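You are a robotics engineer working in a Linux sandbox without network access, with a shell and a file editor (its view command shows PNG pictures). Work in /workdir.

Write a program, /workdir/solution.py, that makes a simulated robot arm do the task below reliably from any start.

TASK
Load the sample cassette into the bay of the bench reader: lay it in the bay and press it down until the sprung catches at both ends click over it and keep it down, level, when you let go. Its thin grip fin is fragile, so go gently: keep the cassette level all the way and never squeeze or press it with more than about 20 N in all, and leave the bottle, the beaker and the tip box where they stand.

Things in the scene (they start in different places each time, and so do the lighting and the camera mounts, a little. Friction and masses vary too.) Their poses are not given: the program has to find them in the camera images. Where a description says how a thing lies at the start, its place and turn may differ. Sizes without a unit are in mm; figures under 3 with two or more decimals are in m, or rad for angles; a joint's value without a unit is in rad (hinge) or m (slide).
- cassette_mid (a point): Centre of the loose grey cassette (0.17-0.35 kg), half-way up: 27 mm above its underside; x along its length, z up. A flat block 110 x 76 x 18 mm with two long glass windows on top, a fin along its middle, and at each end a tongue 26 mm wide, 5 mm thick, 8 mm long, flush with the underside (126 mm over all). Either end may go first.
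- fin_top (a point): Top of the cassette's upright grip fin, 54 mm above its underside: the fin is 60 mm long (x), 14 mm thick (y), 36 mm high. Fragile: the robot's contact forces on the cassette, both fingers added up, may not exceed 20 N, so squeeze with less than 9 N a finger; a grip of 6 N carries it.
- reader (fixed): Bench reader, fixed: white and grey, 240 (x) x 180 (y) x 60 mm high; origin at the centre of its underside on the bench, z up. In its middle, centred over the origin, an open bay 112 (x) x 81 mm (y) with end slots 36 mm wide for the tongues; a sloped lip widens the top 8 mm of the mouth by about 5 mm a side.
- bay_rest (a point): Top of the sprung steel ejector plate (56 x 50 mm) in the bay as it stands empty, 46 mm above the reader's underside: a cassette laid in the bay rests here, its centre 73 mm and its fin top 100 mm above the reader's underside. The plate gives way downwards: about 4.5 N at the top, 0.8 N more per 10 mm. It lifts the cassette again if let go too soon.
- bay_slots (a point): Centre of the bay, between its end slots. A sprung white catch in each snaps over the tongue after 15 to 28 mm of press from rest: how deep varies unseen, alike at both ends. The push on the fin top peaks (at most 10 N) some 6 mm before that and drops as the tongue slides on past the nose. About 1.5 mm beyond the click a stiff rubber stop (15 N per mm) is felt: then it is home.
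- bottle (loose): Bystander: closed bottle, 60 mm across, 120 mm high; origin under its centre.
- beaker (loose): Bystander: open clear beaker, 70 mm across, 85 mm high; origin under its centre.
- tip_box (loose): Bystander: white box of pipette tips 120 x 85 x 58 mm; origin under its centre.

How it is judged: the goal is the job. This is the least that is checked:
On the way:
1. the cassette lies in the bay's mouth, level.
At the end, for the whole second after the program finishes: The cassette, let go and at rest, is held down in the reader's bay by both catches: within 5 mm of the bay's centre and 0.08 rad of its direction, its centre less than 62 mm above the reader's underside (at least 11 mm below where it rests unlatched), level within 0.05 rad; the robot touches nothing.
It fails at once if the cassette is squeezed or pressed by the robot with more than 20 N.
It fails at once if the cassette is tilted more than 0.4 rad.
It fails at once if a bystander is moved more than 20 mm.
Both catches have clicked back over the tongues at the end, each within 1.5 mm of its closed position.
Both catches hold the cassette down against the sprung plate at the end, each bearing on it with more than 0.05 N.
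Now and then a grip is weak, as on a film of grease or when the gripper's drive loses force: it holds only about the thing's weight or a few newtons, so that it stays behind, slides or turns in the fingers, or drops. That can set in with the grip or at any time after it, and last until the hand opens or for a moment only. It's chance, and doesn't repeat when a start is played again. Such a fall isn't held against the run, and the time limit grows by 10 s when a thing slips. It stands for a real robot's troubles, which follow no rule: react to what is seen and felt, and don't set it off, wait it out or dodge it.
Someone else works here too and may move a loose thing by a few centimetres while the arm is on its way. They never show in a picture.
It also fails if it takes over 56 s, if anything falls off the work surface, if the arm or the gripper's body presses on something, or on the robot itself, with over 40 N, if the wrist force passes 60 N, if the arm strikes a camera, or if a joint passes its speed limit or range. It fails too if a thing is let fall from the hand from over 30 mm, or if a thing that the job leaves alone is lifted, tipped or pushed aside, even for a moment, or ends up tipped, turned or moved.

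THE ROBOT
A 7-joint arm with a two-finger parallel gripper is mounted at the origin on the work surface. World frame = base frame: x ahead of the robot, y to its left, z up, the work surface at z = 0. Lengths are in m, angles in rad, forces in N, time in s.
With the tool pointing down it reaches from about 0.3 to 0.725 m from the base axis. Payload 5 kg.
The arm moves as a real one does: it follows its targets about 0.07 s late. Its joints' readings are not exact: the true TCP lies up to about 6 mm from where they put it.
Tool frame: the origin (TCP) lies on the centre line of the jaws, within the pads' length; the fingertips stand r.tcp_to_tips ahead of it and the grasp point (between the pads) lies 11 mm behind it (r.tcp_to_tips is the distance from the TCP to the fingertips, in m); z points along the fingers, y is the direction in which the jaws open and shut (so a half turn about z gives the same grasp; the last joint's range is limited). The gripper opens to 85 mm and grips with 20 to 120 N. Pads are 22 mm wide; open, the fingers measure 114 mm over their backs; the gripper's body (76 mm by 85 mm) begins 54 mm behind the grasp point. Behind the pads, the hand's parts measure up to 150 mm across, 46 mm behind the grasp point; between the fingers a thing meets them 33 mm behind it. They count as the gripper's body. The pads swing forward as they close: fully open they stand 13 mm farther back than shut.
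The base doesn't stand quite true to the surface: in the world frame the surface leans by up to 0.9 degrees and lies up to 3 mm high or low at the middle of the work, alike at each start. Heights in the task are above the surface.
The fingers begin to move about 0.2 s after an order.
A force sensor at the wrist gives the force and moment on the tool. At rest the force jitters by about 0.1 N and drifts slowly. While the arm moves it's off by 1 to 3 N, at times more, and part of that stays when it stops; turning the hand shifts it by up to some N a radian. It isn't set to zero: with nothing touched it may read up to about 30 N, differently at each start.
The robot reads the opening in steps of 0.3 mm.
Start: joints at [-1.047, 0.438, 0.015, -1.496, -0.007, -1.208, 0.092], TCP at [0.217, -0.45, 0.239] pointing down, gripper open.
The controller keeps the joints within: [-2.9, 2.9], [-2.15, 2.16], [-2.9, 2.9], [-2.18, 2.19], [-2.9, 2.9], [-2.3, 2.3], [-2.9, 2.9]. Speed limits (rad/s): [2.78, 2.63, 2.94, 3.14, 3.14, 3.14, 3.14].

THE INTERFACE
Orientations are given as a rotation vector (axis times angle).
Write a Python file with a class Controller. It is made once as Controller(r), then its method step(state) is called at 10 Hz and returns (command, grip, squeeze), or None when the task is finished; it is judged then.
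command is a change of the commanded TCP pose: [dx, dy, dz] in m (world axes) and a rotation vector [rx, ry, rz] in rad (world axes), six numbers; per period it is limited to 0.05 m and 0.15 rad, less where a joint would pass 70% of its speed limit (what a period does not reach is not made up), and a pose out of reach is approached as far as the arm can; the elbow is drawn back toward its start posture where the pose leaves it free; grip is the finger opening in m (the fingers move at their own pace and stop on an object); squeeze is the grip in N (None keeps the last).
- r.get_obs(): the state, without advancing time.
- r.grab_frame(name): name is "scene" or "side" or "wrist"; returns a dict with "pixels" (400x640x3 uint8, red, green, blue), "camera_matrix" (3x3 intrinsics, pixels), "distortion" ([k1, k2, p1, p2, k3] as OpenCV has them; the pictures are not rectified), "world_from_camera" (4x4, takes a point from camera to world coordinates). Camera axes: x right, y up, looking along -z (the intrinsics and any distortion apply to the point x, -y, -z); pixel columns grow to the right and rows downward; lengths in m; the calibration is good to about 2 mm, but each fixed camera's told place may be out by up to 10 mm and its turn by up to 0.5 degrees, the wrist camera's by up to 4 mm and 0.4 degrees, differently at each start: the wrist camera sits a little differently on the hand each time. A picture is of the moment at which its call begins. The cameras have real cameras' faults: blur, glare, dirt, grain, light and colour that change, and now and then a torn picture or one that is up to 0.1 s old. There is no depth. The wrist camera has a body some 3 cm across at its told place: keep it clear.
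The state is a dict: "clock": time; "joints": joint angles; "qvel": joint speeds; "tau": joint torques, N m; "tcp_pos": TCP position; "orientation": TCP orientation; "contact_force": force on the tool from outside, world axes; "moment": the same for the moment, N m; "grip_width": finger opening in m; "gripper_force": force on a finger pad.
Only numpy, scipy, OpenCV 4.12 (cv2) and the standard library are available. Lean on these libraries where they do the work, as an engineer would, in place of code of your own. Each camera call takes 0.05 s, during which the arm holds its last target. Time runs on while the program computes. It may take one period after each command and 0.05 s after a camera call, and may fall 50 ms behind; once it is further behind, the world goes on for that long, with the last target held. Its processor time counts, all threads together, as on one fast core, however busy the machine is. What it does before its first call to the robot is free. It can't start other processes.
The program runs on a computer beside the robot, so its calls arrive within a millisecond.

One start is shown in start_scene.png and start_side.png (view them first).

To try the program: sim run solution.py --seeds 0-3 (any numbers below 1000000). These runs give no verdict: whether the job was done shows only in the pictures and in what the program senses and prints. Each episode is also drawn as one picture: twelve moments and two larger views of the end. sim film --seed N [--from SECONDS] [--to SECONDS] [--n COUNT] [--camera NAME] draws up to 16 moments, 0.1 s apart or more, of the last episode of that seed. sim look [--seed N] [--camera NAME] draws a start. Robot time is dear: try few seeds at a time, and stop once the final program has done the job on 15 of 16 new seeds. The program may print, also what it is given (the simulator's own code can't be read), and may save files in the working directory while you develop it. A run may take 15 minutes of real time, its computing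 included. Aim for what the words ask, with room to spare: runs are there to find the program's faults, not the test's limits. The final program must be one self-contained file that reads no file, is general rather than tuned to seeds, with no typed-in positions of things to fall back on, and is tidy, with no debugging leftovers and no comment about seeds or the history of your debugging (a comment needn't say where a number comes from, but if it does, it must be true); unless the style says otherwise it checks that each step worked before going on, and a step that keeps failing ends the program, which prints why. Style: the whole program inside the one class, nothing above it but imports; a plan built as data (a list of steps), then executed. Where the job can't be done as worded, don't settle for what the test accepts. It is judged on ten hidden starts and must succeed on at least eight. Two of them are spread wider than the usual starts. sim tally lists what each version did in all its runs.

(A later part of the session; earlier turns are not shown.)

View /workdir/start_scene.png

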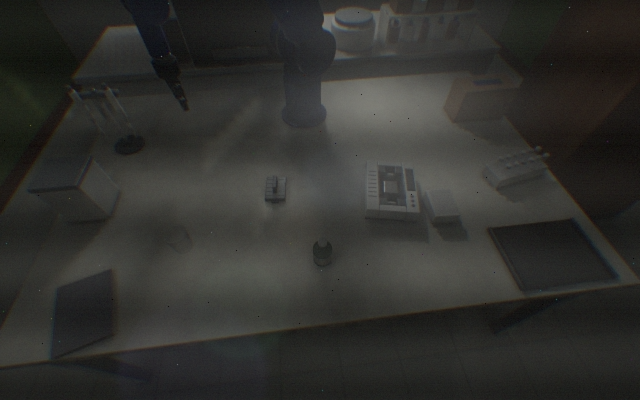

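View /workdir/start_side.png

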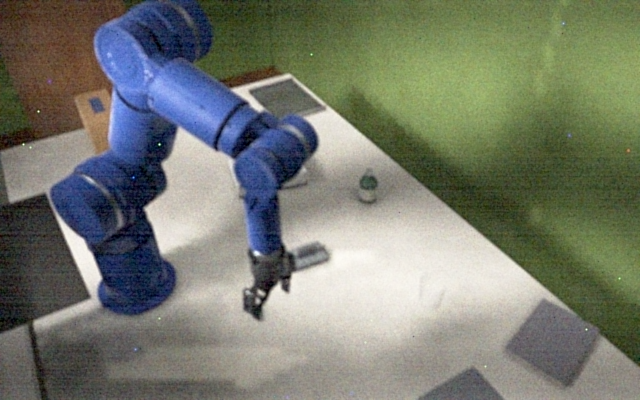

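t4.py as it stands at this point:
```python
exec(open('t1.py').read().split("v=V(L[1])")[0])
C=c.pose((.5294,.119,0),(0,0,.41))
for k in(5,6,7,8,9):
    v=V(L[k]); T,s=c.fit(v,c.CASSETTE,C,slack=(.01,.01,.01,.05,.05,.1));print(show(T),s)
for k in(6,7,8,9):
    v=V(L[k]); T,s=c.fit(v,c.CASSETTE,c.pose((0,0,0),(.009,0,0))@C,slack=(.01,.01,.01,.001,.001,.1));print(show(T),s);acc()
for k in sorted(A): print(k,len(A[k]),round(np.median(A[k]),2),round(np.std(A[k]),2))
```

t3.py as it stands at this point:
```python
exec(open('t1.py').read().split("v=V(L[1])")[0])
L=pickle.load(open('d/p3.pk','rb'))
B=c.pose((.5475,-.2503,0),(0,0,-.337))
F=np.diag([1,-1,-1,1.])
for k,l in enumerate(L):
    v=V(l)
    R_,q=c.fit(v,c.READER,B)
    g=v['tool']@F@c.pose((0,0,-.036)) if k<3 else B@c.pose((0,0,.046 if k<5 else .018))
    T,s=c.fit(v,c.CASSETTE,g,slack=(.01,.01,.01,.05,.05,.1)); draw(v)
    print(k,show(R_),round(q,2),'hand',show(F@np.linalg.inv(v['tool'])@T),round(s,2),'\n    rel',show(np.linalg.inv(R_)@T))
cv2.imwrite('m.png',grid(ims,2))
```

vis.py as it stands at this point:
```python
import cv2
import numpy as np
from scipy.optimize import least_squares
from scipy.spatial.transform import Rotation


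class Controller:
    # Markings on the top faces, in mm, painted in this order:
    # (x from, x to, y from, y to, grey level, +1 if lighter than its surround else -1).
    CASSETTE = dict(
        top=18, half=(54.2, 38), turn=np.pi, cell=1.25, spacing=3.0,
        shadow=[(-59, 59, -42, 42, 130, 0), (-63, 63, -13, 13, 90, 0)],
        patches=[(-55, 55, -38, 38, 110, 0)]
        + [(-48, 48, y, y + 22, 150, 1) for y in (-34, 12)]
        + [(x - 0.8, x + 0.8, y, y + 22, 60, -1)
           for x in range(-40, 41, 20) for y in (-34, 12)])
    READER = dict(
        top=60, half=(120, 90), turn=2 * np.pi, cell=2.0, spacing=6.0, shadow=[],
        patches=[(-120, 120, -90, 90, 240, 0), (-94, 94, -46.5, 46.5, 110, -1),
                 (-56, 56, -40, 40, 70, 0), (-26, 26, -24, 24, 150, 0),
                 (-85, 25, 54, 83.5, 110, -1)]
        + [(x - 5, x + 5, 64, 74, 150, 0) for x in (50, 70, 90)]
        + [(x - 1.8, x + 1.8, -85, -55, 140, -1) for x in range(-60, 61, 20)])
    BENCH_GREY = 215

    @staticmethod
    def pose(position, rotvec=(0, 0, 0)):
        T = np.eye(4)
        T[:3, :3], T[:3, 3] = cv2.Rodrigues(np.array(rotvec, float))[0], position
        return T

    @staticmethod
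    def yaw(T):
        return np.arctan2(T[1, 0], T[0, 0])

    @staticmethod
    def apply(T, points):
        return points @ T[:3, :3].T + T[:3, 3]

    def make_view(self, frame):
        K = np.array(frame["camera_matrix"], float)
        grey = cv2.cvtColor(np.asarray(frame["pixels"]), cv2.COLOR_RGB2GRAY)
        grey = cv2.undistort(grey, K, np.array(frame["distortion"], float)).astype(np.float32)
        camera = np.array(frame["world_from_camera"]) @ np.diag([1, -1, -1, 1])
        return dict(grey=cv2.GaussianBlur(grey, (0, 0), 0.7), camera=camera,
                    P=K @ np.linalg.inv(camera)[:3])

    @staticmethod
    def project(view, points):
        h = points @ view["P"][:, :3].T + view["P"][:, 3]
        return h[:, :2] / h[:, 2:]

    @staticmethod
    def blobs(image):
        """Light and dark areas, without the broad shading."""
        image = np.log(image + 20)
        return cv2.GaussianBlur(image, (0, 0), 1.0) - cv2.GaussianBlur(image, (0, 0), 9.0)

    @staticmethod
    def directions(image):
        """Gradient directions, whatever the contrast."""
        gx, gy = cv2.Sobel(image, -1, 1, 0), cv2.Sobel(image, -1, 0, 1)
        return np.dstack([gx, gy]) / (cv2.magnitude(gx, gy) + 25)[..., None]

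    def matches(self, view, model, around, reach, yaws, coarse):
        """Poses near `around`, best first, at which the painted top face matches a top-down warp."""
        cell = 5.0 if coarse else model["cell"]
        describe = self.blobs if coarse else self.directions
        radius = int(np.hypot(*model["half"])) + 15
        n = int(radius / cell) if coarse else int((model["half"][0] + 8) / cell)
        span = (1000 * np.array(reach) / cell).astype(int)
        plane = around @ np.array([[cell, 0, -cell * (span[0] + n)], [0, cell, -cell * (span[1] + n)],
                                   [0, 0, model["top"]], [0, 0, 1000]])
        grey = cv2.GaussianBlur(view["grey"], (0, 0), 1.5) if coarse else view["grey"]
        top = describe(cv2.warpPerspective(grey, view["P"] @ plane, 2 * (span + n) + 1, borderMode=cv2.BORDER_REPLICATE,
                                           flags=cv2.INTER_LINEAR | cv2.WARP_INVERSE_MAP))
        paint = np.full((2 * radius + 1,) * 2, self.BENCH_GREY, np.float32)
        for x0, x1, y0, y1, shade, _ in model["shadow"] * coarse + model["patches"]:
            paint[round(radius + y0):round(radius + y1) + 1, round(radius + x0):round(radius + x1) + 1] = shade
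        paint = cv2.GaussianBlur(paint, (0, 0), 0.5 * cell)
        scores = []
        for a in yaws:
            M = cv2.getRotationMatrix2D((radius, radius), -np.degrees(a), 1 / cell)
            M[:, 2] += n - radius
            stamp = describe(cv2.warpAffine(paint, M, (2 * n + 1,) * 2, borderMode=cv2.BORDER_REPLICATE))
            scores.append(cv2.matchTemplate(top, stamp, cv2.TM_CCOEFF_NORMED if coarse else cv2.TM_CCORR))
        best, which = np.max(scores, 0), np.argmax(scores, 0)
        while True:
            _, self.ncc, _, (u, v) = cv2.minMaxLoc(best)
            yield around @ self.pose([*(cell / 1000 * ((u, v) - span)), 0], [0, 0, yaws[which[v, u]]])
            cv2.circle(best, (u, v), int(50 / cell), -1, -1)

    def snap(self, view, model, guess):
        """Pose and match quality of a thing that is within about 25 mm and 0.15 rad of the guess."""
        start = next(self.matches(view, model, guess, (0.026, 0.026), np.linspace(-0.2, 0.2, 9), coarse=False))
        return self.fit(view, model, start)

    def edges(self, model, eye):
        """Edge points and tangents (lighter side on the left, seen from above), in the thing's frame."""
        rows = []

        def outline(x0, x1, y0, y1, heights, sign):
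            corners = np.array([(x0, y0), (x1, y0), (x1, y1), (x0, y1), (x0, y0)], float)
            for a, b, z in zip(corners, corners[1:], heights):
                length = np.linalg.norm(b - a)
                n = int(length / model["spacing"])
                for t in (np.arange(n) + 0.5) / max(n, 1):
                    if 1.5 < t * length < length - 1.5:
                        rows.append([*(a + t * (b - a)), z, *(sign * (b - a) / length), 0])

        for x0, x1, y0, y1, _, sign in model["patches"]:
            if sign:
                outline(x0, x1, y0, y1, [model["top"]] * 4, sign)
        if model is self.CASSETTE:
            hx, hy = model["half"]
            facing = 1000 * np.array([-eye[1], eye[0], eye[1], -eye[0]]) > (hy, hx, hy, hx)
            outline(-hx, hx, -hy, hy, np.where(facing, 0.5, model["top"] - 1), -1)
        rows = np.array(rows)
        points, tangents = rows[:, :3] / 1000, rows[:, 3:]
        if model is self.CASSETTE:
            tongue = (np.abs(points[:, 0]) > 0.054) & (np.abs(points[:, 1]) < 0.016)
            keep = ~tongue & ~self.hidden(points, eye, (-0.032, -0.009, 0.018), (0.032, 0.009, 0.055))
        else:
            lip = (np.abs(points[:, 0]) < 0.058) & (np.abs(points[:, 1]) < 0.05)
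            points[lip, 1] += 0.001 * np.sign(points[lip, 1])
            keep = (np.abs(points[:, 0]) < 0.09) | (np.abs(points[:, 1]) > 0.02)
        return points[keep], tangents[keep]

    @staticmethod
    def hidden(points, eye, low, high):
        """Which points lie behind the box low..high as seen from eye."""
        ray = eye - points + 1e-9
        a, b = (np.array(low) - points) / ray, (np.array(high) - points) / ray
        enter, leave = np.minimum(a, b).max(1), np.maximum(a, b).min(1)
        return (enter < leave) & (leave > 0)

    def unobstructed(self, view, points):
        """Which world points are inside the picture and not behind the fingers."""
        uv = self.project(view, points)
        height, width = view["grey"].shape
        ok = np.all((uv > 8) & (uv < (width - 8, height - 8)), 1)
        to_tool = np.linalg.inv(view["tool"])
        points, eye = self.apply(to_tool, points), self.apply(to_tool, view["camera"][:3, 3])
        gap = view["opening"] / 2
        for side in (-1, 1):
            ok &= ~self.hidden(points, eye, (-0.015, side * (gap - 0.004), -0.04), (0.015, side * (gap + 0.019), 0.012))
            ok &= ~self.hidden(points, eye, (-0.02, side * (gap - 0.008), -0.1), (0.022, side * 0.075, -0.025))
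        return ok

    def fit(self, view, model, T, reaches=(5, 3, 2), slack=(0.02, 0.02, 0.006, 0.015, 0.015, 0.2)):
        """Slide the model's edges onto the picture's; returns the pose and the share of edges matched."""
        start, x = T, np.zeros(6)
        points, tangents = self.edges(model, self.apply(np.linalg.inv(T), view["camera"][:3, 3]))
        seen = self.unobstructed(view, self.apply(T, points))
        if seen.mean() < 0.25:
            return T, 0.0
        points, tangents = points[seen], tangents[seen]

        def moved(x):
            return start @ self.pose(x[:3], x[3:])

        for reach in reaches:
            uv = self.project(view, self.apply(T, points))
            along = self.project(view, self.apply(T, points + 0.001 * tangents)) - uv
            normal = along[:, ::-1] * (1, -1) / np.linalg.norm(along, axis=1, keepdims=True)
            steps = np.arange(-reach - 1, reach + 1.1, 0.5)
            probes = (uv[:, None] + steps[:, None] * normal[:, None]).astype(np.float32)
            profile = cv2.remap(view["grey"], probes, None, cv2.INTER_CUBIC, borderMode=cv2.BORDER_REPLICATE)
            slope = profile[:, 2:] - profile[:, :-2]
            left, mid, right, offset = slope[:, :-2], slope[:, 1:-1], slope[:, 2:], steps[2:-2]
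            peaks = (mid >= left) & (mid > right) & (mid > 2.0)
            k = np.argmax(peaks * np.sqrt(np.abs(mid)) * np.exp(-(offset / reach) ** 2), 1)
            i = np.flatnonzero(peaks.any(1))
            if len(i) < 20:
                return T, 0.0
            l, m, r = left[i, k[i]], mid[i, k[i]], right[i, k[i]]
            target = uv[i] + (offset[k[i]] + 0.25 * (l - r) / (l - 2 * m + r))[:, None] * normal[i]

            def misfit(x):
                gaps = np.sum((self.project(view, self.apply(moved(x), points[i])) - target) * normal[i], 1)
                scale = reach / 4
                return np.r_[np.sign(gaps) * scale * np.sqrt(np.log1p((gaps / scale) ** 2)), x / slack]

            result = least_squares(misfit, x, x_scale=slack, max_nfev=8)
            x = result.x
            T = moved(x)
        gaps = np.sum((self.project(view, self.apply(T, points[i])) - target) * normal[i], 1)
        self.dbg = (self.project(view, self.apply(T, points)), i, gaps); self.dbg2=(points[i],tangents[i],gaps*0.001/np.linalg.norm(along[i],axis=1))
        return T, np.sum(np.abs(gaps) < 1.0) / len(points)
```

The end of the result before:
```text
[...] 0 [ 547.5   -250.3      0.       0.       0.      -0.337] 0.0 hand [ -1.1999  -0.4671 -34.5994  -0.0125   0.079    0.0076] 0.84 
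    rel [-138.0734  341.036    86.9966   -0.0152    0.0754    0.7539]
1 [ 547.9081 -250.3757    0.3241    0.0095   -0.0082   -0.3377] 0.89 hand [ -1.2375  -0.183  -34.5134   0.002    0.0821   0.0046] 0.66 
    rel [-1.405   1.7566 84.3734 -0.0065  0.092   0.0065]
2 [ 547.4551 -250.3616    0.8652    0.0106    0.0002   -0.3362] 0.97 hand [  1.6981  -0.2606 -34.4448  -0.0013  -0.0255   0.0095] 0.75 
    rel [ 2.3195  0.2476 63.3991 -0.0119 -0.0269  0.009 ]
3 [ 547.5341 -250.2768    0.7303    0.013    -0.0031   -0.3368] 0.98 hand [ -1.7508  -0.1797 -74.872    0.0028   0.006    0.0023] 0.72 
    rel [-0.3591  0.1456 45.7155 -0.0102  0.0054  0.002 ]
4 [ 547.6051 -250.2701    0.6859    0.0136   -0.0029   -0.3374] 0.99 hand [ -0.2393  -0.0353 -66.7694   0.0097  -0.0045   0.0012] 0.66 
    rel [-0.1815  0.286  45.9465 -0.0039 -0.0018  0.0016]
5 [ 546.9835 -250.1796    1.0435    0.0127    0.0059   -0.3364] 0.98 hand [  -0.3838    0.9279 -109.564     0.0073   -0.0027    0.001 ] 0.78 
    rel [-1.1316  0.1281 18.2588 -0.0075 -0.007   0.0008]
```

```bash
cd /workdir; python3 - <<'E'
s=open('vis.py').read()
s=s.replace("outline(-hx, hx, -hy, hy, np.where(facing, 0.5, model[\"top\"] - 1), -1)","outline(-hx, hx, -hy, hy, np.where(facing, np.nan, model[\"top\"] - 1), -1)")
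s=s.replace("if 1.5 < t * length < length - 1.5:","if 1.5 < t * length < length - 1.5 and z==z:")
s=s.replace("(-0.015, side * (gap - 0.004), -0.04), (0.015, side * (gap + 0.019), 0.012)","(-0.012, side * (gap - 0.002), -0.04), (0.012, side * (gap + 0.015), 0.008)")
s=s.replace("half=(54.2, 38)","half=(54, 37.7)")
open('vis.py','w').write(s)
E
python3 t4.py; python3 t3.py
```

View /workdir/m.png

```text
[529.5754 119.2772   2.0956  -0.0036  -0.0063   0.4132] 0.9523809523809523
[529.8246 119.3157   1.8714   0.002   -0.0019   0.4129] 0.934375
[529.9397 119.2177   1.8061   0.0003   0.0038   0.4143] 0.9494584837545126
[529.8922 119.1784   1.6309   0.0007   0.0077   0.4135] 0.8652849740932642
[530.5908 121.5423   1.796    0.0015   0.0075   0.4132] 0.9133333333333333
[529.8518 119.4355   2.0297   0.0082  -0.0036   0.4122] 0.934375
[530.0878 119.4527   2.0965   0.0081  -0.0034   0.4129] 0.9494584837545126
[530.1988 119.4837   2.0168   0.0082  -0.0033   0.4118] 0.9166666666666666
[530.7657 121.7729   1.621    0.0082  -0.0036   0.4117] 0.910958904109589
(17, 'x', np.float64(-54.0), 0) 34 0.19 0.38
(17, 'y', np.float64(-37.7), 0) 86 0.1 0.11
(17, 'y', np.float64(37.7), 0) 78 -0.08 0.12
(18, 'x', np.float64(-48.0), 0) 21 -0.39 0.09
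(18, 'x', np.float64(-40.8), 0) 24 -0.25 0.07
(18, 'x', np.float64(-39.2), 0) 24 -0.01 0.1
(18, 'x', np.float64(-20.8), 0) 28 -0.09 0.07
(18, 'x', np.float64(-19.2), 0) 28 -0.01 0.09
(18, 'x', np.float64(-0.8), 0) 30 -0.03 0.11
(18, 'x', np.float64(0.8), 0) 30 0.0 0.07
(18, 'x', np.float64(19.2), 0) 50 0.03 0.11
(18, 'x', np.float64(20.8), 0) 52 0.03 0.07
(18, 'x', np.float64(39.2), 0) 56 0.16 0.16
(18, 'x', np.float64(40.8), 0) 56 0.03 0.05
(18, 'x', np.float64(48.0), 0) 56 -0.12 0.07
(18, 'y', np.float64(-34.0), 0) 74 -0.15 0.14
(18, 'y', np.float64(-12.0), 0) 22 0.05 0.21
(18, 'y', np.float64(12.0), 0) 96 0.07 0.24
(18, 'y', np.float64(34.0), 0) 62 -0.02 0.12
0 [ 547.5   -250.3      0.       0.       0.      -0.337] 0.0 hand [  0.5946  -0.0168 -35.0606   0.0054   0.0057   0.0041] 0.93 
    rel [-137.0598  342.5854   86.5407    0.0027    0.0021    0.7505]
1 [ 547.9081 -250.3757    0.3241    0.0095   -0.0082   -0.3377] 0.89 hand [  0.7734   0.2291 -35.1513   0.0186   0.       0.0025] 0.75 
    rel [ 0.5985  2.1684 83.7121  0.0101  0.01    0.005 ]
2 [ 547.4551 -250.3616    0.8652    0.0106    0.0002   -0.3362] 0.97 hand [  1.484   -0.2848 -34.3853  -0.0026  -0.018    0.0083] 0.8 
    rel [ 2.1053  0.2241 63.4585 -0.0132 -0.0194  0.0077]
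3 [ 547.4914 -250.283     0.7777    0.0129   -0.0025   -0.3366] 0.98 hand [ -1.7551  -0.1262 -74.8802   0.0048   0.0061   0.0017] 0.75 
    rel [-0.3559  0.2137 45.6586 -0.0081  0.0048  0.0013]
4 [ 547.6051 -250.2701    0.6859    0.0136   -0.0029   -0.3374] 0.99 hand [ -0.2326   0.0139 -66.7854   0.0114  -0.005    0.0007] 0.72 
    rel [-0.1748  0.3349 45.9299 -0.0022 -0.0023  0.001 ]
5 [ 546.9936 -250.1696    1.0527    0.0129    0.0059   -0.3363] 0.98 hand [  -0.414     0.9076 -109.6534    0.0075   -0.0026    0.0006] 0.74 
    rel [-1.1681  0.0964 18.1603 -0.0074 -0.0069  0.0004]
```

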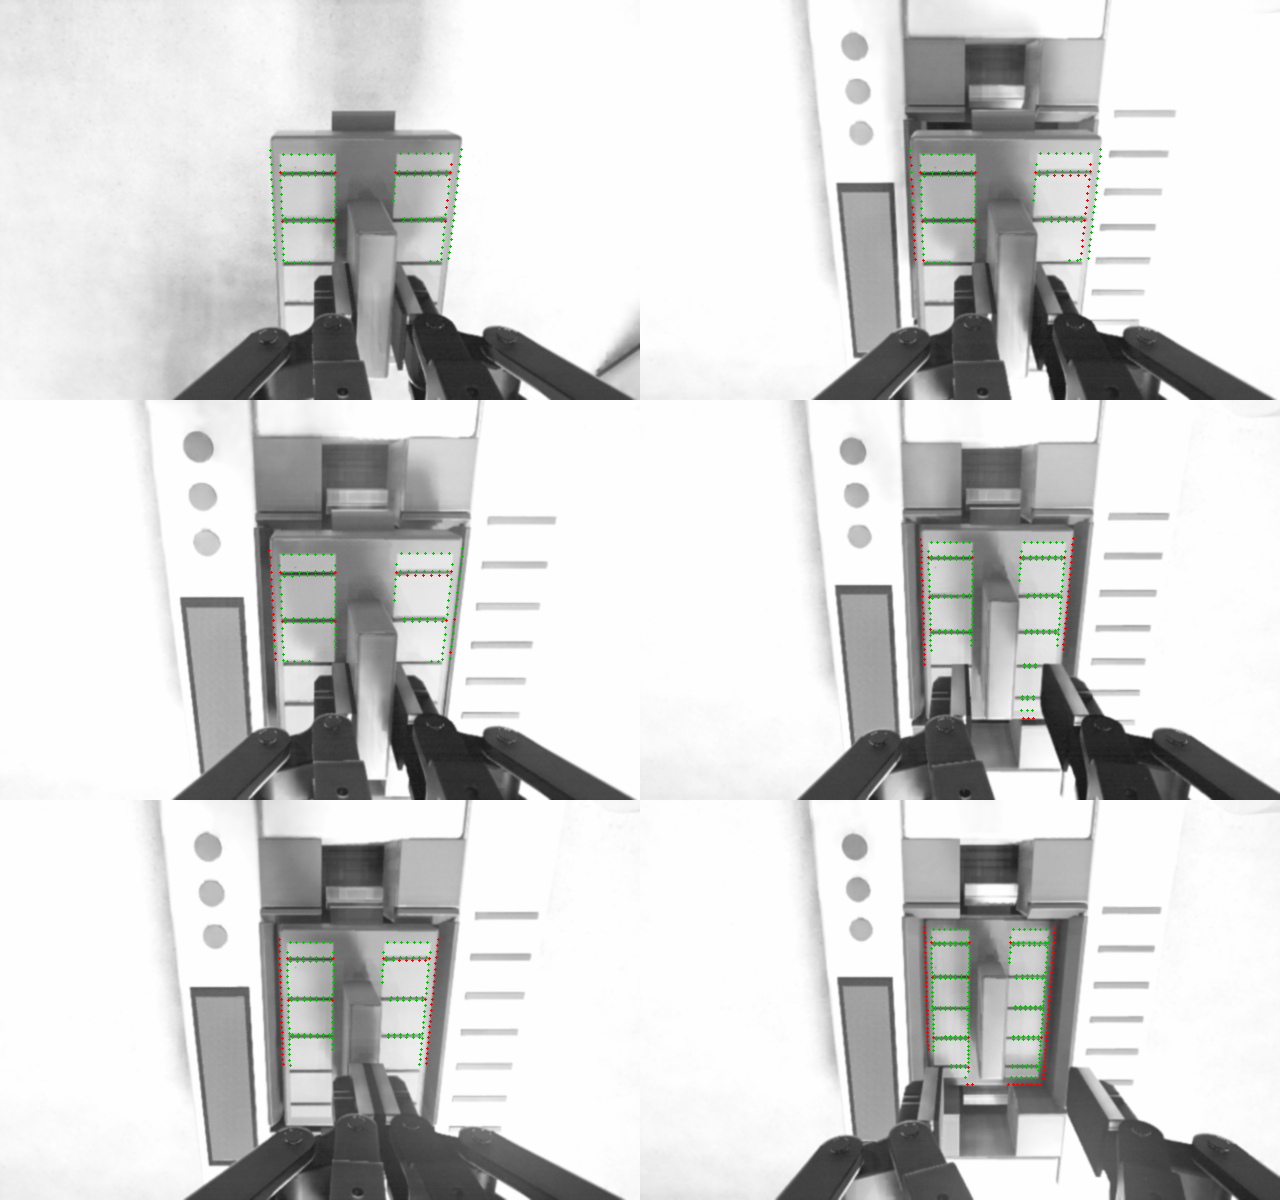

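```bash
cd /workdir; cat > solution.py <<'E'
import cv2
import numpy as np
from scipy.optimize import least_squares
from scipy.spatial.transform import Rotation


class Controller:
    """Loads the cassette into the reader's bay and presses it home.

    Poses are 4x4 matrices. Those of the cassette and the reader have their origin in the
    middle of the underside, and are found by fitting the markings of the top face to wrist
    pictures. Each step of the plan is a generator of commands that raises RuntimeError
    when its own check fails.
    """

    # step: what to do; tries: how often it may fail; back: where the plan resumes if it does;
    # unless: a test that makes the step unnecessary.
    PLAN = [
        dict(step="survey", tries=2, back="survey"),
        dict(step="approach", tries=3, back="survey", unless="in_bay"),
        dict(step="grip", tries=3, back="approach", unless="in_bay"),
        dict(step="test_lift", tries=3, back="approach", unless="in_bay"),
        dict(step="carry", tries=3, back="survey", unless="in_bay"),
        dict(step="lay_in", tries=3, back="survey", unless="in_bay"),
        dict(step="check_laid", tries=3, back="survey"),
        dict(step="press", tries=3, back="check_laid"),
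        dict(step="check_latched", tries=3, back="check_laid"),
    ]

    # Top faces, in mm. Patches are painted in order: (x from, x to, y from, y to, grey, edge),
    # edge being +1 for a patch lighter than its surround, -1 for a darker, 0 for one not fitted.
    CASSETTE = dict(
        top=18, half=(54, 37.7), symmetry=np.pi, cell=1.25, spacing=3.0,
        shadow=[(-59, 59, -42, 42, 130, 0), (-63, 63, -13, 13, 90, 0)],
        patches=[(-55, 55, -38, 38, 110, 0)]
        + [(-48, 48, y, y + 22, 150, 1) for y in (-34, 12)]
        + [(x - 0.8, x + 0.8, y, y + 22, 60, -1) for x in range(-40, 41, 20) for y in (-34, 12)])
    READER = dict(
        top=60, half=(120, 90), symmetry=2 * np.pi, cell=2.0, spacing=6.0, shadow=[],
        patches=[(-120, 120, -90, 90, 240, 0), (-94, 94, -46.5, 46.5, 110, -1),
                 (-56, 56, -40, 40, 70, 0), (-26, 26, -24, 24, 150, 0), (-85, 25, 54, 83.5, 110, -1)]
        + [(x - 5, x + 5, 64, 74, 150, 0) for x in (50, 70, 90)]
        + [(x - 1.8, x + 1.8, -85, -55, 140, -1) for x in range(-60, 61, 20)])
    BENCH_GREY = 215
    FAIR_MATCH, GOOD_MATCH = 0.55, 0.8      # share of a model's edges found in the picture
    # How far a fit is expected to move from its first guess: x, y, z, roll, pitch, yaw.
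    FLAT = (0.02, 0.02, 0.008, 0.015, 0.015, 0.2)
    LOOSE = (0.02, 0.02, 0.02, 0.1, 0.1, 0.2)

    # Where the hand looks over the bench from: TCP position and forward lean.
    LOOKOUTS = [((0.55, 0.0, 0.46), 0.17), ((0.50, 0.22, 0.42), 0.25),
                ((0.50, -0.22, 0.42), 0.25), ((0.42, 0.0, 0.46), 0.1)]
    TOOL_DOWN = np.diag([1.0, -1.0, -1.0, 1.0])

    FIN_TOP, FIN_THICKNESS = 0.054, 0.014
    READER_TOP, BAY_REST, LATCHED_BELOW = 0.060, 0.046, 0.0345
    GRASP_HEIGHT = 0.036        # TCP above the cassette's underside
    CARRY_HEIGHT = 0.135        # cassette's underside: clear of the tallest bystander

    # The drive cannot be limited to less than 20 N, so the grip is set through the opening.
    SQUEEZE, GRIP_FORCE = 20.0, 5.8
    GRIP_STIFFNESS = 20e3       # N a finger per m of ordered opening
    TIGHTEST = FIN_THICKNESS - 0.00034
    OPEN, AJAR = 0.06, 0.034
    STOP_FORCE = 10.8           # more than the catches take to pass

    def __init__(self, r):
        cv2.setNumThreads(1)
        self.r = r
        self.state = self.target = None
        self.opening = self.OPEN
        self.reader = self.cassette = None
        self.held = None            # the cassette in the tool frame while it is gripped
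        self.jaw_offset = 0.0       # where the camera sees the middle of the jaws, along tool y
        self.commands = self.execute()

    def step(self, state):
        self.state = state
        if self.target is None:
            self.target = self.tool()
        return next(self.commands, None)

    def execute(self):
        names = [entry["step"] for entry in self.PLAN]
        failures = dict.fromkeys(names, 0)
        index = 0
        while index < len(self.PLAN):
            entry, name = self.PLAN[index], names[index]
            try:
                if "unless" not in entry or not getattr(self, entry["unless"])():
                    yield from getattr(self, name)()
                index += 1
            except RuntimeError as error:
                failures[name] += 1
                print(f"{self.state['clock']:.1f} s: {name} failed: {error}")
                if failures[name] >= entry["tries"]:
                    print(f"Giving up: {name} failed {failures[name]} times.")
                    return
                index = names.index(entry["back"])
        print(f"{self.state['clock']:.1f} s: the cassette is latched in the reader.")

    # ---- Steps ----

    def survey(self):
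        """Find the reader and the cassette from above."""
        self.opening = self.OPEN
        lookouts = [self.pose(p, (0, -lean, 0)) @ self.TOOL_DOWN for p, lean in self.LOOKOUTS]
        if self.cassette is not None:
            near = self.upright(self.target @ self.TOOL_DOWN)
            near[2, 3] = 0.27
            lookouts.insert(0, near @ self.TOOL_DOWN)
            yield from self.rise(0.17)
        self.cassette = None
        for lookout in lookouts:
            yield from self.move(lookout, speed=0.3, settle=2)
            view = self.look()
            if self.reader is None:
                self.reader = self.search_bench(view, self.READER)
            if self.cassette is None:
                self.cassette = self.search_bench(view, self.CASSETTE)
            if self.cassette is None and self.reader is not None:
                self.cassette = self.search_reader(view)
            if self.reader is not None and self.cassette is not None:
                return
        raise RuntimeError(f"the {'reader' if self.reader is None else 'cassette'} is not in sight")

    def approach(self):
        """Come down in stages until the fingers straddle the fin, following it if it is moved."""
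        self.opening = self.OPEN
        heights = [0.12, 0.04, 0.0]
        if self.target[2, 3] < 0.15:
            heights = heights[1:]
            yield from self.rise(self.grasp_pose(0.04)[2, 3])
        for _ in range(8):
            yield from self.move(self.grasp_pose(heights[0]), speed=0.25 if heights[0] > 0.1 else 0.07,
                                 settle=2, guard=self.untouched)
            before = self.grasp_pose(0)
            self.cassette = yield from self.observe(self.CASSETTE, [self.cassette], wide=True)
            shift, turn = self.difference(before, self.grasp_pose(0))
            if heights[0] > 0.1 or (shift < 0.004 and turn < 0.04):
                heights.pop(0)
                if not heights:
                    return
            elif heights[0] == 0 and (shift > 0.01 or turn > 0.1):
                heights.insert(0, 0.04)
                yield from self.rise(self.grasp_pose(0.04)[2, 3])
        raise RuntimeError("the cassette does not stay in one place")

    def grip(self):
        """Close on the fin, with the arm drawing gently upward so that it cannot lean on the bench."""
        base = self.grasp_pose(0)
        for self.opening in (0.04, 0.026, 0.022, 0.019, 0.017, 0.0155, 0.0146, 0.0142):
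            yield from self.send(base)
        for attempt in range(5):
            self.opening = max(self.TIGHTEST, self.opening - 0.00015) if attempt == 0 else self.tightened()
            for _ in range(3):
                yield from self.send(self.raised(self.target, 0.0004))
            if self.state["gripper_force"] > self.GRIP_FORCE - 1.5:
                self.held = np.linalg.inv(self.tool()) @ self.cassette
                return
        reason = f"the grip reaches only {self.state['gripper_force']:.1f} N"
        yield from self.release()
        raise RuntimeError(reason)

    def test_lift(self):
        """Lift a little and see that the cassette comes along; if not, put it back."""
        lying, gripped = self.cassette, self.held
        yield from self.move(self.raised(self.target, 0.014), speed=0.025, settle=1)
        self.opening = self.tightened()
        yield from self.observe_held()
        slid = self.held[2, 3] - gripped[2, 3]
        turned = self.difference(gripped, self.held)[1]
        if slid < 0.004 and turned < 0.08 and self.state["gripper_force"] > 3:
            self.jaw_offset = self.apply(self.held, np.array([0, 0, self.GRASP_HEIGHT]))[1]
            return
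        gap = self.cassette[2, 3] - lying[2, 3] - 0.055 * turned
        yield from self.lower(max(gap, 0), speed=0.012)
        yield from self.release()
        self.cassette = lying
        raise RuntimeError(f"weak grip: the cassette slid {1000 * slid:.0f} mm and turned {turned:.2f} rad")

    def carry(self):
        """Up, across and down to just above the bay."""
        self.reader_end = self.nearest_end(self.upright(self.reader, self.READER_TOP), keep=0.3)
        over = self.placing_pose(self.CARRY_HEIGHT)
        up = self.upright(self.target @ self.TOOL_DOWN) @ self.TOOL_DOWN
        up[2, 3] = over[2, 3]
        for goal, speed in ((up, 0.14), (over, 0.22), (self.placing_pose(0.09), 0.08)):
            yield from self.move(goal, speed=speed, guard=self.still_held)

    def lay_in(self):
        """Line the cassette up with the bay, both seen in one picture, and lower it onto the plate."""
        for _ in range(5):
            yield from self.move(self.target, settle=1, guard=self.still_held)
            self.reader = yield from self.observe(self.READER, [self.reader])
            yield from self.observe_held()
            self.still_held()
            hover = self.placing_pose(0.09)
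            shift, turn = self.difference(self.target, hover)
            if shift > 0.012 or turn > 0.06:
                yield from self.move(hover, speed=0.06, guard=self.still_held)
                continue
            yield from self.move(self.placing_pose(0.068), speed=0.03, guard=self.still_held, end_speed=0.01)
            yield from self.lower(0.068 - self.BAY_REST + 0.002, speed=0.01)
            height = (np.linalg.inv(self.reader) @ self.tool() @ self.held)[2, 3]
            if height < self.READER_TOP - 0.005 or self.state["gripper_force"] < 0.2:
                yield from self.release()
                self.cassette = self.reader_end @ self.pose((0, 0, self.BAY_REST))
                return
            yield from self.move(hover, speed=0.05, guard=self.still_held)
        yield from self.set_aside()
        raise RuntimeError("the cassette does not enter the bay")

    def check_laid(self):
        """Let go and from above the fin, the cassette must be seen lying level in the bay."""
        yield from self.inspect_bay([self.cassette])
        if not self.in_bay():
            raise RuntimeError("the cassette does not lie level in the bay")

    def press(self):
        """Push on the fin top with shut fingers, creeping where the stop may come, until it is felt."""
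        fin = self.upright(self.cassette, 0.018) @ self.pose((0, 0, self.FIN_TOP + self.r.tcp_to_tips))
        fin = self.nearest_end(fin, keep=1) @ self.TOOL_DOWN @ self.pose((0, -self.jaw_offset, 0))
        self.opening = 0.0
        yield from self.move(self.raised(fin, 0.014), speed=0.03, settle=2)
        yield from self.move(self.raised(fin, 0.006), speed=0.015, end_speed=0.007)
        sunk = max(self.BAY_REST - self.seat()[2, 3], 0)
        untouched_to, depth, force = self.state["tcp_pos"][2], 0.0, 0.0
        while force < self.STOP_FORCE and depth < 0.035 and untouched_to > fin[2, 3] - 0.015:
            yield from self.send(self.raised(self.target, -0.0007 if depth < 0.012 and sunk < 0.005 else -0.0002))
            force = 2 * self.state["gripper_force"]
            if force < 0.4 and depth == 0:
                untouched_to = self.state["tcp_pos"][2]
            else:
                depth = untouched_to - self.state["tcp_pos"][2] + (sunk if sunk > 0.005 else 0)
        yield from self.send(self.raised(self.target, 0.008))
        if force < self.STOP_FORCE or depth < 0.014:
            raise RuntimeError(f"no stop where it should be: {force:.1f} N at {1000 * depth:.0f} mm")
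        self.cassette = self.raised(self.cassette, sunk + 0.002 - depth)

    def check_latched(self):
        """With the hand away, the cassette must stay down and level."""
        yield from self.inspect_bay([self.cassette, self.reader_end @ self.pose((0, 0, self.BAY_REST))])
        seat = self.seat()
        if not self.in_bay() or seat[2, 3] > self.LATCHED_BELOW or self.tilt(seat) > 0.045:
            raise RuntimeError(f"the cassette stands at {1000 * seat[2, 3]:.0f} mm, tilted {self.tilt(seat):.2f} rad")

    # ---- Parts of steps ----

    def inspect_bay(self, guesses):
        self.reader_end = self.nearest_end(self.upright(self.reader, self.READER_TOP), keep=1)
        above = self.reader_end @ self.pose((0, 0, 0.127)) @ self.TOOL_DOWN
        yield from self.rise(above[2, 3])
        self.opening = self.OPEN
        yield from self.move(above, speed=0.1, settle=2)
        self.reader = yield from self.observe(self.READER, [self.reader])
        self.cassette = yield from self.observe(self.CASSETTE, guesses)

    def set_aside(self):
        """Put the cassette down on the reader, so that it can be gripped afresh."""
        yield from self.lower(0.09 - self.BAY_REST, speed=0.01)
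        yield from self.release()

    def release(self):
        self.held, self.opening = None, self.AJAR
        for _ in range(4):
            yield from self.send(self.target)

    def tightened(self):
        """The opening that brings the grip to GRIP_FORCE; bounded, since a weak drive may recover."""
        lacking = self.GRIP_FORCE - self.state["gripper_force"]
        return max(self.TIGHTEST, self.opening - np.clip(lacking, -4, 4) / self.GRIP_STIFFNESS)

    def untouched(self):
        if self.state["gripper_force"] > 0.5:
            self.target_jump = 0.01
            raise RuntimeError("a finger touched something")

    def still_held(self):
        if self.state["gripper_force"] < 0.2:
            self.held = None
            raise RuntimeError("the cassette slipped out of the fingers")

    def seat(self):
        """The cassette in the reader's frame."""
        return np.linalg.inv(self.reader) @ self.cassette

    def in_bay(self):
        if self.held is not None:
            return False
        seat = self.seat()
        return (np.hypot(*seat[:2, 3]) < 0.005 and seat[2, 3] < self.BAY_REST + 0.004
                and abs(seat[1, 0]) < 0.08 and self.tilt(seat) < 0.07)

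    def grasp_pose(self, above):
        lying = self.upright(self.cassette, 0.018) if self.tilt(self.cassette) < 0.08 else self.cassette
        return self.nearest_end(lying, keep=0.3) @ self.pose((0, 0, self.GRASP_HEIGHT + above)) @ self.TOOL_DOWN

    def placing_pose(self, height):
        """The tool pose that holds the cassette level over the bay, this high above the reader's underside."""
        bay = self.upright(self.reader, self.READER_TOP)
        if bay[:3, 0] @ self.reader_end[:3, 0] < 0:
            bay = bay @ self.pose((0, 0, 0), (0, 0, np.pi))
        held = self.held if self.held[0, 0] > 0 else self.held @ self.pose((0, 0, 0), (0, 0, np.pi))
        if self.tilt(self.TOOL_DOWN @ held) < 0.05:
            held = self.TOOL_DOWN @ self.upright(self.TOOL_DOWN @ held, 0.018)
        return bay @ self.pose((0, 0, height)) @ np.linalg.inv(held)

    def nearest_end(self, T, keep):
        """T or its half turn, whichever heads nearer a blend of straight outward and the hand's heading."""
        outward = np.arctan2(T[1, 3], T[0, 3])
        wanted = outward + keep * np.angle(np.exp(1j * (self.heading(self.target) - outward)))
        return T if np.cos(self.heading(T) - wanted) > 0 else T @ self.pose((0, 0, 0), (0, 0, np.pi))

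    # ---- Motion ----

    def tool(self):
        return self.pose(self.state["tcp_pos"], self.state["orientation"])

    def send(self, goal):
        change = np.r_[goal[:3, 3] - self.target[:3, 3], self.rotvec(goal @ self.target.T[:, :4] if False else goal[:3, :3] @ self.target[:3, :3].T)]
        self.target = goal
        yield change, float(self.opening), self.SQUEEZE

    def move(self, goal, speed=0.1, settle=0, guard=None, end_speed=0.0):
        """A straight, eased move at the given mean speed."""
        start = self.target
        shift, turn = goal[:3, 3] - start[:3, 3], self.rotvec(goal[:3, :3] @ start[:3, :3].T)
        length = np.linalg.norm(shift)
        ticks = int(np.ceil(10 * max(length / speed, np.linalg.norm(turn) / 0.8, np.sqrt(length / 0.15)) - 1e-6))
        slope = end_speed * 0.1 * ticks / max(length, 1e-6)
        for t in np.r_[np.arange(1, ticks + 1) / max(ticks, 1), np.ones(settle)]:
            s = t * t * (3 - 2 * t + slope * (t - 1))
            T = self.pose(start[:3, 3] + s * shift, s * turn)
            T[:3, :3] = T[:3, :3] @ start[:3, :3]
            yield from self.send(T)
            if guard:
                guard()
        if settle and self.difference(self.tool(), goal)[0] > 0.02:
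            self.target = self.tool()

    def rise(self, z):
        if z > self.target[2, 3]:
            yield from self.move(self.raised(self.target, z - self.target[2, 3]), speed=0.1)

    def lower(self, distance, speed):
        """Straight down with the cassette until it meets something or the distance is covered."""
        force, grip = np.array(self.state["contact_force"]), self.state["gripper_force"]
        for _ in range(round(10 * distance / speed)):
            yield from self.send(self.raised(self.target, -0.1 * speed))
            if (np.linalg.norm(self.state["contact_force"] - force) > 3.5
                    or abs(self.state["gripper_force"] - grip) > 1.0):
                return

    # ---- Finding things ----

    def look(self):
        self.state = self.r.get_obs()
        return self.make_view(self.r.grab_frame("wrist"))

    def make_view(self, frame):
        K = np.array(frame["camera_matrix"], float)
        grey = cv2.cvtColor(np.asarray(frame["pixels"]), cv2.COLOR_RGB2GRAY)
        grey = cv2.undistort(grey, K, np.array(frame["distortion"], float)).astype(np.float32)
        camera = np.array(frame["world_from_camera"]) @ self.TOOL_DOWN
        return dict(grey=cv2.GaussianBlur(grey, (0, 0), 0.7), eye=camera[:3, 3], P=K @ np.linalg.inv(camera)[:3],
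                    tool=self.tool(), opening=self.state["grip_width"])

    def observe(self, model, guesses, wide=False):
        """The pose of a thing near one of the guesses, taking new pictures until one shows it."""
        for _ in range(3):
            view = self.look()
            T, quality = self.best_fit(view, model, guesses)
            if quality < self.GOOD_MATCH and wide:
                found = self.matches(view, model, guesses[0], (0.07, 0.07), np.arange(-0.75, 0.8, 0.15), coarse=True)
                T, quality = max((T, quality), self.best_fit(view, model, [next(found)]), key=lambda f: f[1])
            if quality > self.FAIR_MATCH:
                return T
            yield from self.move(self.target, settle=2)
        raise RuntimeError(f"the {'reader' if model is self.READER else 'cassette'} is not where it was expected")

    def observe_held(self):
        """Measure how the cassette sits in the fingers, in which it may have slid or turned."""
        grasp = self.tool() @ self.held @ self.pose((0, 0, self.GRASP_HEIGHT))
        guesses = [grasp @ self.pose((0, 0, -slide), (0, turn, 0)) @ self.pose((0, 0, -self.GRASP_HEIGHT))
                   for slide, turn in ((0, 0), (0.012, 0), (0.005, 0.17), (0.005, -0.17))]
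        self.cassette = yield from self.observe(self.CASSETTE, guesses)
        self.held = np.linalg.inv(self.seen_from) @ self.cassette

    def search_bench(self, view, model):
        middle = self.pose((view["eye"][0] - 0.1, view["eye"][1], 0))
        found = self.matches(view, model, middle, (0.3, 0.48), np.arange(0, model["symmetry"], 0.15), coarse=True)
        T, quality = self.best_fit(view, model, [next(found) for _ in range(4)])
        return T if quality > self.FAIR_MATCH else None

    def search_reader(self, view):
        """Look for a cassette that has come to lie on the reader or in its bay."""
        deck = self.upright(self.reader) @ self.pose((0, 0, 0.054))
        found = self.matches(view, self.CASSETTE, deck, (0.13, 0.1), np.arange(0, np.pi, 0.07), coarse=False)
        T, quality = self.best_fit(view, self.CASSETTE, [next(found) for _ in range(3)])
        return T if quality > self.FAIR_MATCH else None

    def best_fit(self, view, model, guesses):
        """Best pose, and its quality, within about 25 mm and 0.2 rad of one of the guesses."""
        self.seen_from = view["tool"]
        best = (None, -1.0)
        for guess in guesses:
            start = next(self.matches(view, model, guess, (0.026, 0.026), np.linspace(-0.18, 0.18, 7), coarse=False))
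            best = max(best, self.fit(view, model, start), key=lambda f: f[1])
            if best[1] > self.GOOD_MATCH:
                break
        return best

    def matches(self, view, model, around, reach, yaws, coarse):
        """Poses near `around`, best first, where the painted top face matches a top-down warp of the picture."""
        cell = 5.0 if coarse else model["cell"]
        describe = self.blobs if coarse else self.directions
        radius = int(np.hypot(*model["half"])) + 15
        n = int((radius if coarse else model["half"][0] + 8) / cell)
        span = (1000 * np.array(reach) / cell).astype(int)
        plane = around @ np.array([[cell, 0, -cell * (span[0] + n)], [0, cell, -cell * (span[1] + n)],
                                   [0, 0, model["top"]], [0, 0, 1000]])
        grey = cv2.GaussianBlur(view["grey"], (0, 0), 1.5) if coarse else view["grey"]
        top = describe(cv2.warpPerspective(grey, view["P"] @ plane, 2 * (span + n) + 1, borderMode=cv2.BORDER_REPLICATE,
                                           flags=cv2.INTER_LINEAR | cv2.WARP_INVERSE_MAP))
        paint = np.full((2 * radius + 1,) * 2, self.BENCH_GREY, np.float32)
        for x0, x1, y0, y1, shade, _ in (model["shadow"] if coarse else []) + model["patches"]:
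            paint[round(radius + y0):round(radius + y1) + 1, round(radius + x0):round(radius + x1) + 1] = shade
        paint = cv2.GaussianBlur(paint, (0, 0), 0.5 * cell)
        scores = []
        for yaw in yaws:
            M = cv2.getRotationMatrix2D((radius, radius), -np.degrees(yaw), 1 / cell)
            M[:, 2] += n - radius
            stamp = describe(cv2.warpAffine(paint, M, (2 * n + 1,) * 2, borderMode=cv2.BORDER_REPLICATE))
            scores.append(cv2.matchTemplate(top, stamp, cv2.TM_CCOEFF_NORMED if coarse else cv2.TM_CCORR))
        best, which = np.max(scores, 0), np.argmax(scores, 0)
        while True:
            u, v = cv2.minMaxLoc(best)[3]
            yield around @ self.pose((*(cell / 1000 * ((u, v) - span)), 0), (0, 0, yaws[which[v, u]]))
            cv2.circle(best, (u, v), int(50 / cell), -1, -1)

    @staticmethod
    def blobs(image):
        """Light and dark areas, without the broad shading."""
        image = np.log(image + 20)
        return cv2.GaussianBlur(image, (0, 0), 1.0) - cv2.GaussianBlur(image, (0, 0), 9.0)

    @staticmethod
    def directions(image):
        """Gradient directions, whatever the contrast."""
        gx, gy = cv2.Sobel(image, -1, 1, 0), cv2.Sobel(image, -1, 0, 1)
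        return np.dstack([gx, gy]) / (cv2.magnitude(gx, gy) + 25)[..., None]

    def fit(self, view, model, start):
        """Slide the model's edges onto the picture's; returns the pose and the share of edges matched."""
        on_bench = model is self.READER or (self.held is None and start[2, 3] < 0.012)
        slack = np.array(self.FLAT if on_bench else self.LOOSE)
        points, tangents = self.edges(model, self.apply(np.linalg.inv(start), view["eye"]), outline=on_bench)
        seen = self.unobstructed(view, model, self.apply(start, points))
        if seen.mean() < 0.25:
            return start, 0.0
        points, tangents = points[seen], tangents[seen]

        def pixels(x, points):
            h = self.apply(view["P"] @ start @ self.pose(x[:3], x[3:]), points)
            return h[:, :2] / h[:, 2:]

        x = np.zeros(6)
        for reach in (6, 4, 3, 2):
            uv = pixels(x, points)
            along = pixels(x, points + 0.001 * tangents) - uv
            normals = along[:, ::-1] * (1, -1) / np.linalg.norm(along, axis=1, keepdims=True)
            found, targets = self.nearest_edges(view["grey"], uv, normals, reach)
            if len(found) < 20:
                return start, 0.0

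            def gaps(x):
                return np.sum((pixels(x, points[found]) - targets) * normals[found], 1)

            def cost(x):
                """Cauchy loss on the edges, plain squares on the distance from the first guess."""
                g = gaps(x) * 4 / reach
                return np.r_[np.sign(g) * np.sqrt(np.log1p(g * g)) * reach / 4, x / slack]

            x = least_squares(cost, x, x_scale=slack, method="lm", ftol=1e-3, max_nfev=60).x
        return start @ self.pose(x[:3], x[3:]), np.sum(np.abs(gaps(x)) < 1.0) / len(points)

    @staticmethod
    def nearest_edges(grey, uv, normals, reach):
        """Which points have a dark-to-light edge within reach along their normal, and where it is."""
        steps = np.arange(-reach - 1, reach + 1.1, 0.5)
        probes = (uv[:, None] + steps[:, None] * normals[:, None]).astype(np.float32)
        profile = cv2.remap(grey, probes, None, cv2.INTER_CUBIC, borderMode=cv2.BORDER_REPLICATE)
        slope = profile[:, 2:] - profile[:, :-2]
        left, mid, right, offsets = slope[:, :-2], slope[:, 1:-1], slope[:, 2:], steps[2:-2]
        peaks = (mid >= left) & (mid > right) & (mid > 2.0)
        i = np.flatnonzero(peaks.any(1))
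        k = np.argmax(peaks * np.sqrt(np.abs(mid)) * np.exp(-(offsets / reach) ** 2), 1)[i]
        left, mid, right = left[i, k], mid[i, k], right[i, k]
        offset = offsets[k] + 0.25 * (left - right) / (left - 2 * mid + right)
        return i, uv[i] + offset[:, None] * normals[i]

    def edges(self, model, eye, outline):
        """Points on the model's edges, and tangents that have the lighter side on their left."""
        sides = []
        for x0, x1, y0, y1, _, sign in model["patches"]:
            corners = np.array([(x, y, model["top"]) for x, y in ((x0, y0), (x1, y0), (x1, y1), (x0, y1))])
            sides += [(corners[i - 1], corners[i])[::sign] for i in range(4) if sign]
        if model is self.CASSETTE and outline:
            # Only the sides turned away from the camera show as a single clean edge.
            corners = np.array([(x, y, 1) for x, y in ((-1, -1), (-1, 1), (1, 1), (1, -1))]) * (*model["half"], 17)
            sides += [(a, b) for a, b in zip(corners, np.roll(corners, -1, 0))
                      if np.cross(b - a, 1000 * eye - a)[2] < 0]
        points, tangents = [], []
        for a, b in sides:
            length = np.linalg.norm(b - a)
            n = int(length / model["spacing"])
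            points += [(a + (b - a) * (i + 0.5) / n) / 1000 for i in range(n)]
            tangents += [(b - a) / length] * n
        points, tangents = np.array(points), np.array(tangents)
        x, y = np.abs(points[:, :2]).T
        if model is self.CASSETTE:
            tongue = (x > 0.053) & (y < 0.016)
            keep = ~tongue & ~self.hidden(points, eye, (-0.032, -0.009, 0.018), (0.032, 0.009, 0.055))
        else:
            lip = (x < 0.058) & (y < 0.05)
            points[lip, 1] += 0.001 * np.sign(points[lip, 1])
            keep = (x < 0.09) | (y > 0.02)
        return points[keep], tangents[keep]

    def unobstructed(self, view, model, points):
        """Which world points are inside the picture and not behind the fingers or what they hold."""
        h = self.apply(view["P"], points)
        uv = h[:, :2] / h[:, 2:]
        ok = np.all((uv > 8) & (uv < np.array(view["grey"].shape[::-1]) - 8), 1)
        to_tool = np.linalg.inv(view["tool"])
        points, eye = self.apply(to_tool, points), self.apply(to_tool, view["eye"])
        gap = view["opening"] / 2
        for side in (-1, 1):
            ok &= ~self.hidden(points, eye, (-0.012, side * (gap - 0.002), -0.04), (0.012, side * (gap + 0.015), 0.008))
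            ok &= ~self.hidden(points, eye, (-0.02, side * (gap - 0.008), -0.1), (0.022, side * 0.075, -0.025))
        if self.held is not None and model is self.READER:
            to_held = np.linalg.inv(self.held)
            ok &= ~self.hidden(self.apply(to_held, points), self.apply(to_held, eye), (-0.057, -0.04, 0), (0.057, 0.04, 0.018))
        return ok

    # ---- Geometry ----

    @staticmethod
    def hidden(points, eye, low, high):
        """Which points lie behind the box low..high as seen from eye."""
        ray = eye - points + 1e-9
        a, b = (np.array(low) - points) / ray, (np.array(high) - points) / ray
        enter, leave = np.minimum(a, b).max(1), np.maximum(a, b).min(1)
        return (enter < leave) & (leave > 0)

    @staticmethod
    def pose(position, rotvec=(0, 0, 0)):
        T = np.eye(4)
        T[:3, :3], T[:3, 3] = cv2.Rodrigues(np.array(rotvec, float))[0], position
        return T

    @staticmethod
    def apply(T, points):
        return points @ T[:3, :3].T + T[:3, 3]

    @staticmethod
    def rotvec(matrix):
        return Rotation.from_matrix(matrix).as_rotvec()

    @staticmethod
    def heading(T):
        return np.arctan2(T[1, 0], T[0, 0])

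    @staticmethod
    def tilt(T):
        return np.arccos(np.clip(T[2, 2], -1, 1))

    def raised(self, T, dz):
        return self.pose((0, 0, dz)) @ T

    def upright(self, T, height=0.0):
        """T without its tilt, keeping the point this high on its z axis in place."""
        return self.pose(self.apply(T, np.array([0, 0, height])) - (0, 0, height), (0, 0, self.heading(T)))

    def difference(self, A, B):
        """Distance and angle between two poses."""
        return np.linalg.norm(A[:3, 3] - B[:3, 3]), np.linalg.norm(self.rotvec(A[:3, :3].T @ B[:3, :3]))
E
sed -i 's/self.rotvec(goal @ self.target.T\[:, :4\] if False else goal/self.rotvec(goal/' solution.py
cat > hook.py <<'E'

import pickle, time, os
np.set_printoptions(precision=3,suppress=True,linewidth=170)
Base=Controller
def show(T): return '%s %s'%((T[:3,3]*1000).round(1),Rotation.from_matrix(T[:3,:3]).as_euler('xyz').round(3))
class Controller(Base):
    def __init__(s,r):
        s.T=[];s.F=[];s.name='';s.id=None;s.pk={};s.saved=False
        for e in s.PLAN: s.wrap(e['step'])
        Base.__init__(s,r)
    def wrap(s,n):
        f=getattr(s,n)
        def g():
            s.name=n; t=s.state['clock']; s.pk[n]=0
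            try: yield from f()
            finally:
                x=''
                if n in('test_lift','carry'):x='open %.2f gf %.1f jaw %.1f'%(s.opening*1e3,s.state['gripper_force'],s.jaw_offset*1e3)
                if n.startswith('check'):x='seat '+show(s.seat())
                if n=='survey' and s.cassette is not None and s.reader is not None:x='C '+show(s.cassette)+' R '+show(s.reader)
                print('%-13s %.1f-%.1f peak %.1f q %s %s'%(n,t,s.state['clock'],s.pk[n],' '.join(s.q),x)); s.q=[]
        setattr(s,n,g)
    q=[]
    def make_view(s,fr):
        v=Base.make_view(s,fr); s.F.append(dict(name=s.name,state=s.state,frame=fr,held=s.held,fits=[])); 
        if s.id is None:s.id=True
        return v
    def best_fit(s,v,m,g):
        r=Base.best_fit(s,v,m,g); k='R' if m is s.READER else 'C'
        s.q=s.q+['%s%.2f'%(k,r[1])]; s.F[-1]['fits'].append((k,g,r)); return r
    def step(s,st):
        if s.name: s.pk[s.name]=max(s.pk[s.name],2*st['gripper_force'])
        try: c=Base.step(s,st)
        except Exception:
            import traceback; print(traceback.format_exc()); c=None
        s.T.append((s.name,st,s.target,s.opening))
        if c is None or (st['clock']>65 and not s.saved):
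            s.saved=True
            n='d/r_%d_%d.pk'%(s.F[0]['frame']['pixels'].sum()%10000,time.time()%100000); print(n)
            pickle.dump((s.T,s.F),open(n,'wb'))
        return c
E
cat > dev.sh <<'E'
cat solution.py hook.py > dev.py; sim run dev.py --seeds $1 | tee -a runs.log
E
sh dev.sh 0-1
```

```text
seed 0: ran (40.44 s, 4.19 s of it while the program computed)
  peaks (forces smoothed over 0.04 s; joint_speed as a share of its limit): {'wrist_N': 3.44, 'joint_speed': 0.41}
  printed:
    survey        0.0-2.3 peak 0.0 q R0.97 C0.93 C [527.5 121.3   2.3] [ 0.004 -0.001  0.411] R [ 547.5 -252.1   -2.9] [ 0.004 -0.006 -0.336]
    approach      2.3-6.6 peak 0.0 q C0.95 C0.96 C0.90 
    grip          6.6-8.4 peak 12.6 q  
    test_lift     8.4-9.1 peak 12.6 q C0.95 open 13.76 gf 6.3 jaw 0.1
    carry         9.1-12.3 peak 12.6 q  open 13.76 gf 6.3 jaw 0.1
    lay_in        12.3-14.7 peak 12.6 q R0.98 C0.52 C0.55 R0.96 C0.50 C0.51 C0.46 
    14.7 s: lay_in failed: the cassette is not where it was expected
    survey        14.7-16.4 peak 12.6 q C0.30 C0.56 C [ 516.  -243.9   69.6] [ 0.022 -0.097 -0.256] R [ 547.5 -250.    -0.1] [ 0.012 -0.008 -0.337]
    approach      16.4-22.7 peak 0.0 q C0.58 C0.51 C0.54 C0.16 C0.60 C0.21 C0.95 C0.95 C0.52 C0.30 C0.48 C0.34 C0.54 C0.31 
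    22.7 s: approach failed: the cassette is not where it was expected
    survey        22.7-24.6 peak 0.0 q C0.00 C0.64 C [ 519.6 -244.2   80.2] [-0.002 -0.13  -0.245] R [ 547.5 -250.    -0.1] [ 0.012 -0.008 -0.337]
    approach      24.6-31.1 peak 0.0 q C0.56 C0.37 C0.58 C0.21 C0.96 C0.95 C0.52 C0.28 C0.52 C0.31 C0.55 C0.34 
    31.1 s: approach failed: the cassette is not where it was expected
    survey        31.1-33.0 peak 0.0 q C0.00 C0.64 C [ 519.5 -244.2   80.2] [ 0.002 -0.122 -0.246] R [ 547.5 -250.    -0.1] [ 0.012 -0.008 -0.337]
    approach      33.0-39.1 peak 0.0 q C0.58 C0.33 C0.62 C0.17 C0.94 C0.96 C0.50 C0.23 C0.54 C0.30 C0.50 C0.24 
    39.1 s: approach failed: the cassette is not where it was expected
    Giving up: approach failed 3 times.
    d/r_1846_23268.pk
seed 1: stopped at 56.00 s: out of time (56.0 s, 4.64 s of it while the program computed)
  peaks (forces smoothed over 0.04 s; joint_speed as a share of its limit): {'wrist_N': 4.76, 'joint_speed': 0.34}
  printed:
    survey        0.0-2.3 peak 0.0 q R1.00 C0.90 C [ 643.  -152.1    2.9] [-0.001 -0.001  2.745] R [529.5 242.3   2.5] [ 0.01  -0.002  0.311]
    approach      2.3-6.6 peak 0.0 q C0.96 C0.96 C0.90 
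    grip          6.6-8.3 peak 12.7 q  
    test_lift     8.3-9.0 peak 12.7 q C0.63 open 13.77 gf 6.4 jaw -4.4
    carry         9.0-12.6 peak 12.8 q  open 13.77 gf 6.3 jaw -4.4
    lay_in        12.6-24.8 peak 16.4 q R0.95 C0.68 R0.93 C0.62 R0.94 C0.66 R0.93 C0.60 R0.92 C0.61 
    24.8 s: lay_in failed: the cassette does not enter the bay
    survey        24.8-26.5 peak 0.0 q C0.00 C0.64 C [551.1 197.8  64.2] [-0.098 -0.151  0.355] R [532.  243.7   1.6] [ 0.009 -0.012  0.316]
    approach      26.5-32.1 peak 0.0 q C0.60 C0.59 C0.54 C0.49 C0.59 C0.48 C0.54 C0.46 C0.55 C0.47 C0.55 C0.48 C0.52 C0.44 C0.47 C0.51 
    32.1 s: approach failed: the cassette is not where it was expected
    survey        32.1-33.8 peak 0.0 q C0.00 C0.96 C [530.8 240.5  47.4] [-0.011  0.005  0.311] R [532.  243.7   1.6] [ 0.009 -0.012  0.316]
    check_laid    33.8-36.2 peak 0.0 q R0.89 C0.69 seat [ 2.9 -3.5 51.6] [-0.054 -0.045  0.019]
    36.2 s: check_laid failed: the cassette does not lie level in the bay
    survey        36.2-38.0 peak 0.0 q C0.23 C0.65 C [552.  199.1  65.6] [-0.074 -0.141  0.354] R [533.3 243.3   2.9] [-0.003 -0.024  0.318]
    approach      38.0-46.3 peak 0.0 q C0.61 C0.81 C0.66 C0.38 C0.69 C0.56 C0.95 C0.71 C0.37 C0.68 C0.54 C0.95 C0.70 C0.36 
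    46.3 s: approach failed: the cassette does not stay in one place
    survey        46.3-48.0 peak 0.0 q C0.23 C0.64 C [552.  199.1  65.5] [-0.066 -0.139  0.353] R [533.3 243.3   2.9] [-0.003 -0.024  0.318]
    approach      48.0-52.2 peak 0.0 q C0.59 C0.95 C0.95 C0.94 
    check_laid    52.2-53.3 peak 0.0 q R0.90 C0.70 seat [ 2.8 -3.5 51.7] [-0.047 -0.041  0.016]
    53.3 s: check_laid failed: the cassette does not lie level in the bay
    survey        53.3-55.0 peak 0.0 q C0.00 C0.64 C [551.8 198.9  64.8] [-0.06  -0.135  0.351] R [533.6 243.2   2.9] [-0.008 -0.027  0.318]
    approach      55.0-55.0 peak 0.0 q  
seed 0 drawn, picture: /workdir/pics/film_5_0.png
seed 1 drawn, picture: /workdir/pics/film_5_1.png
2 run
```

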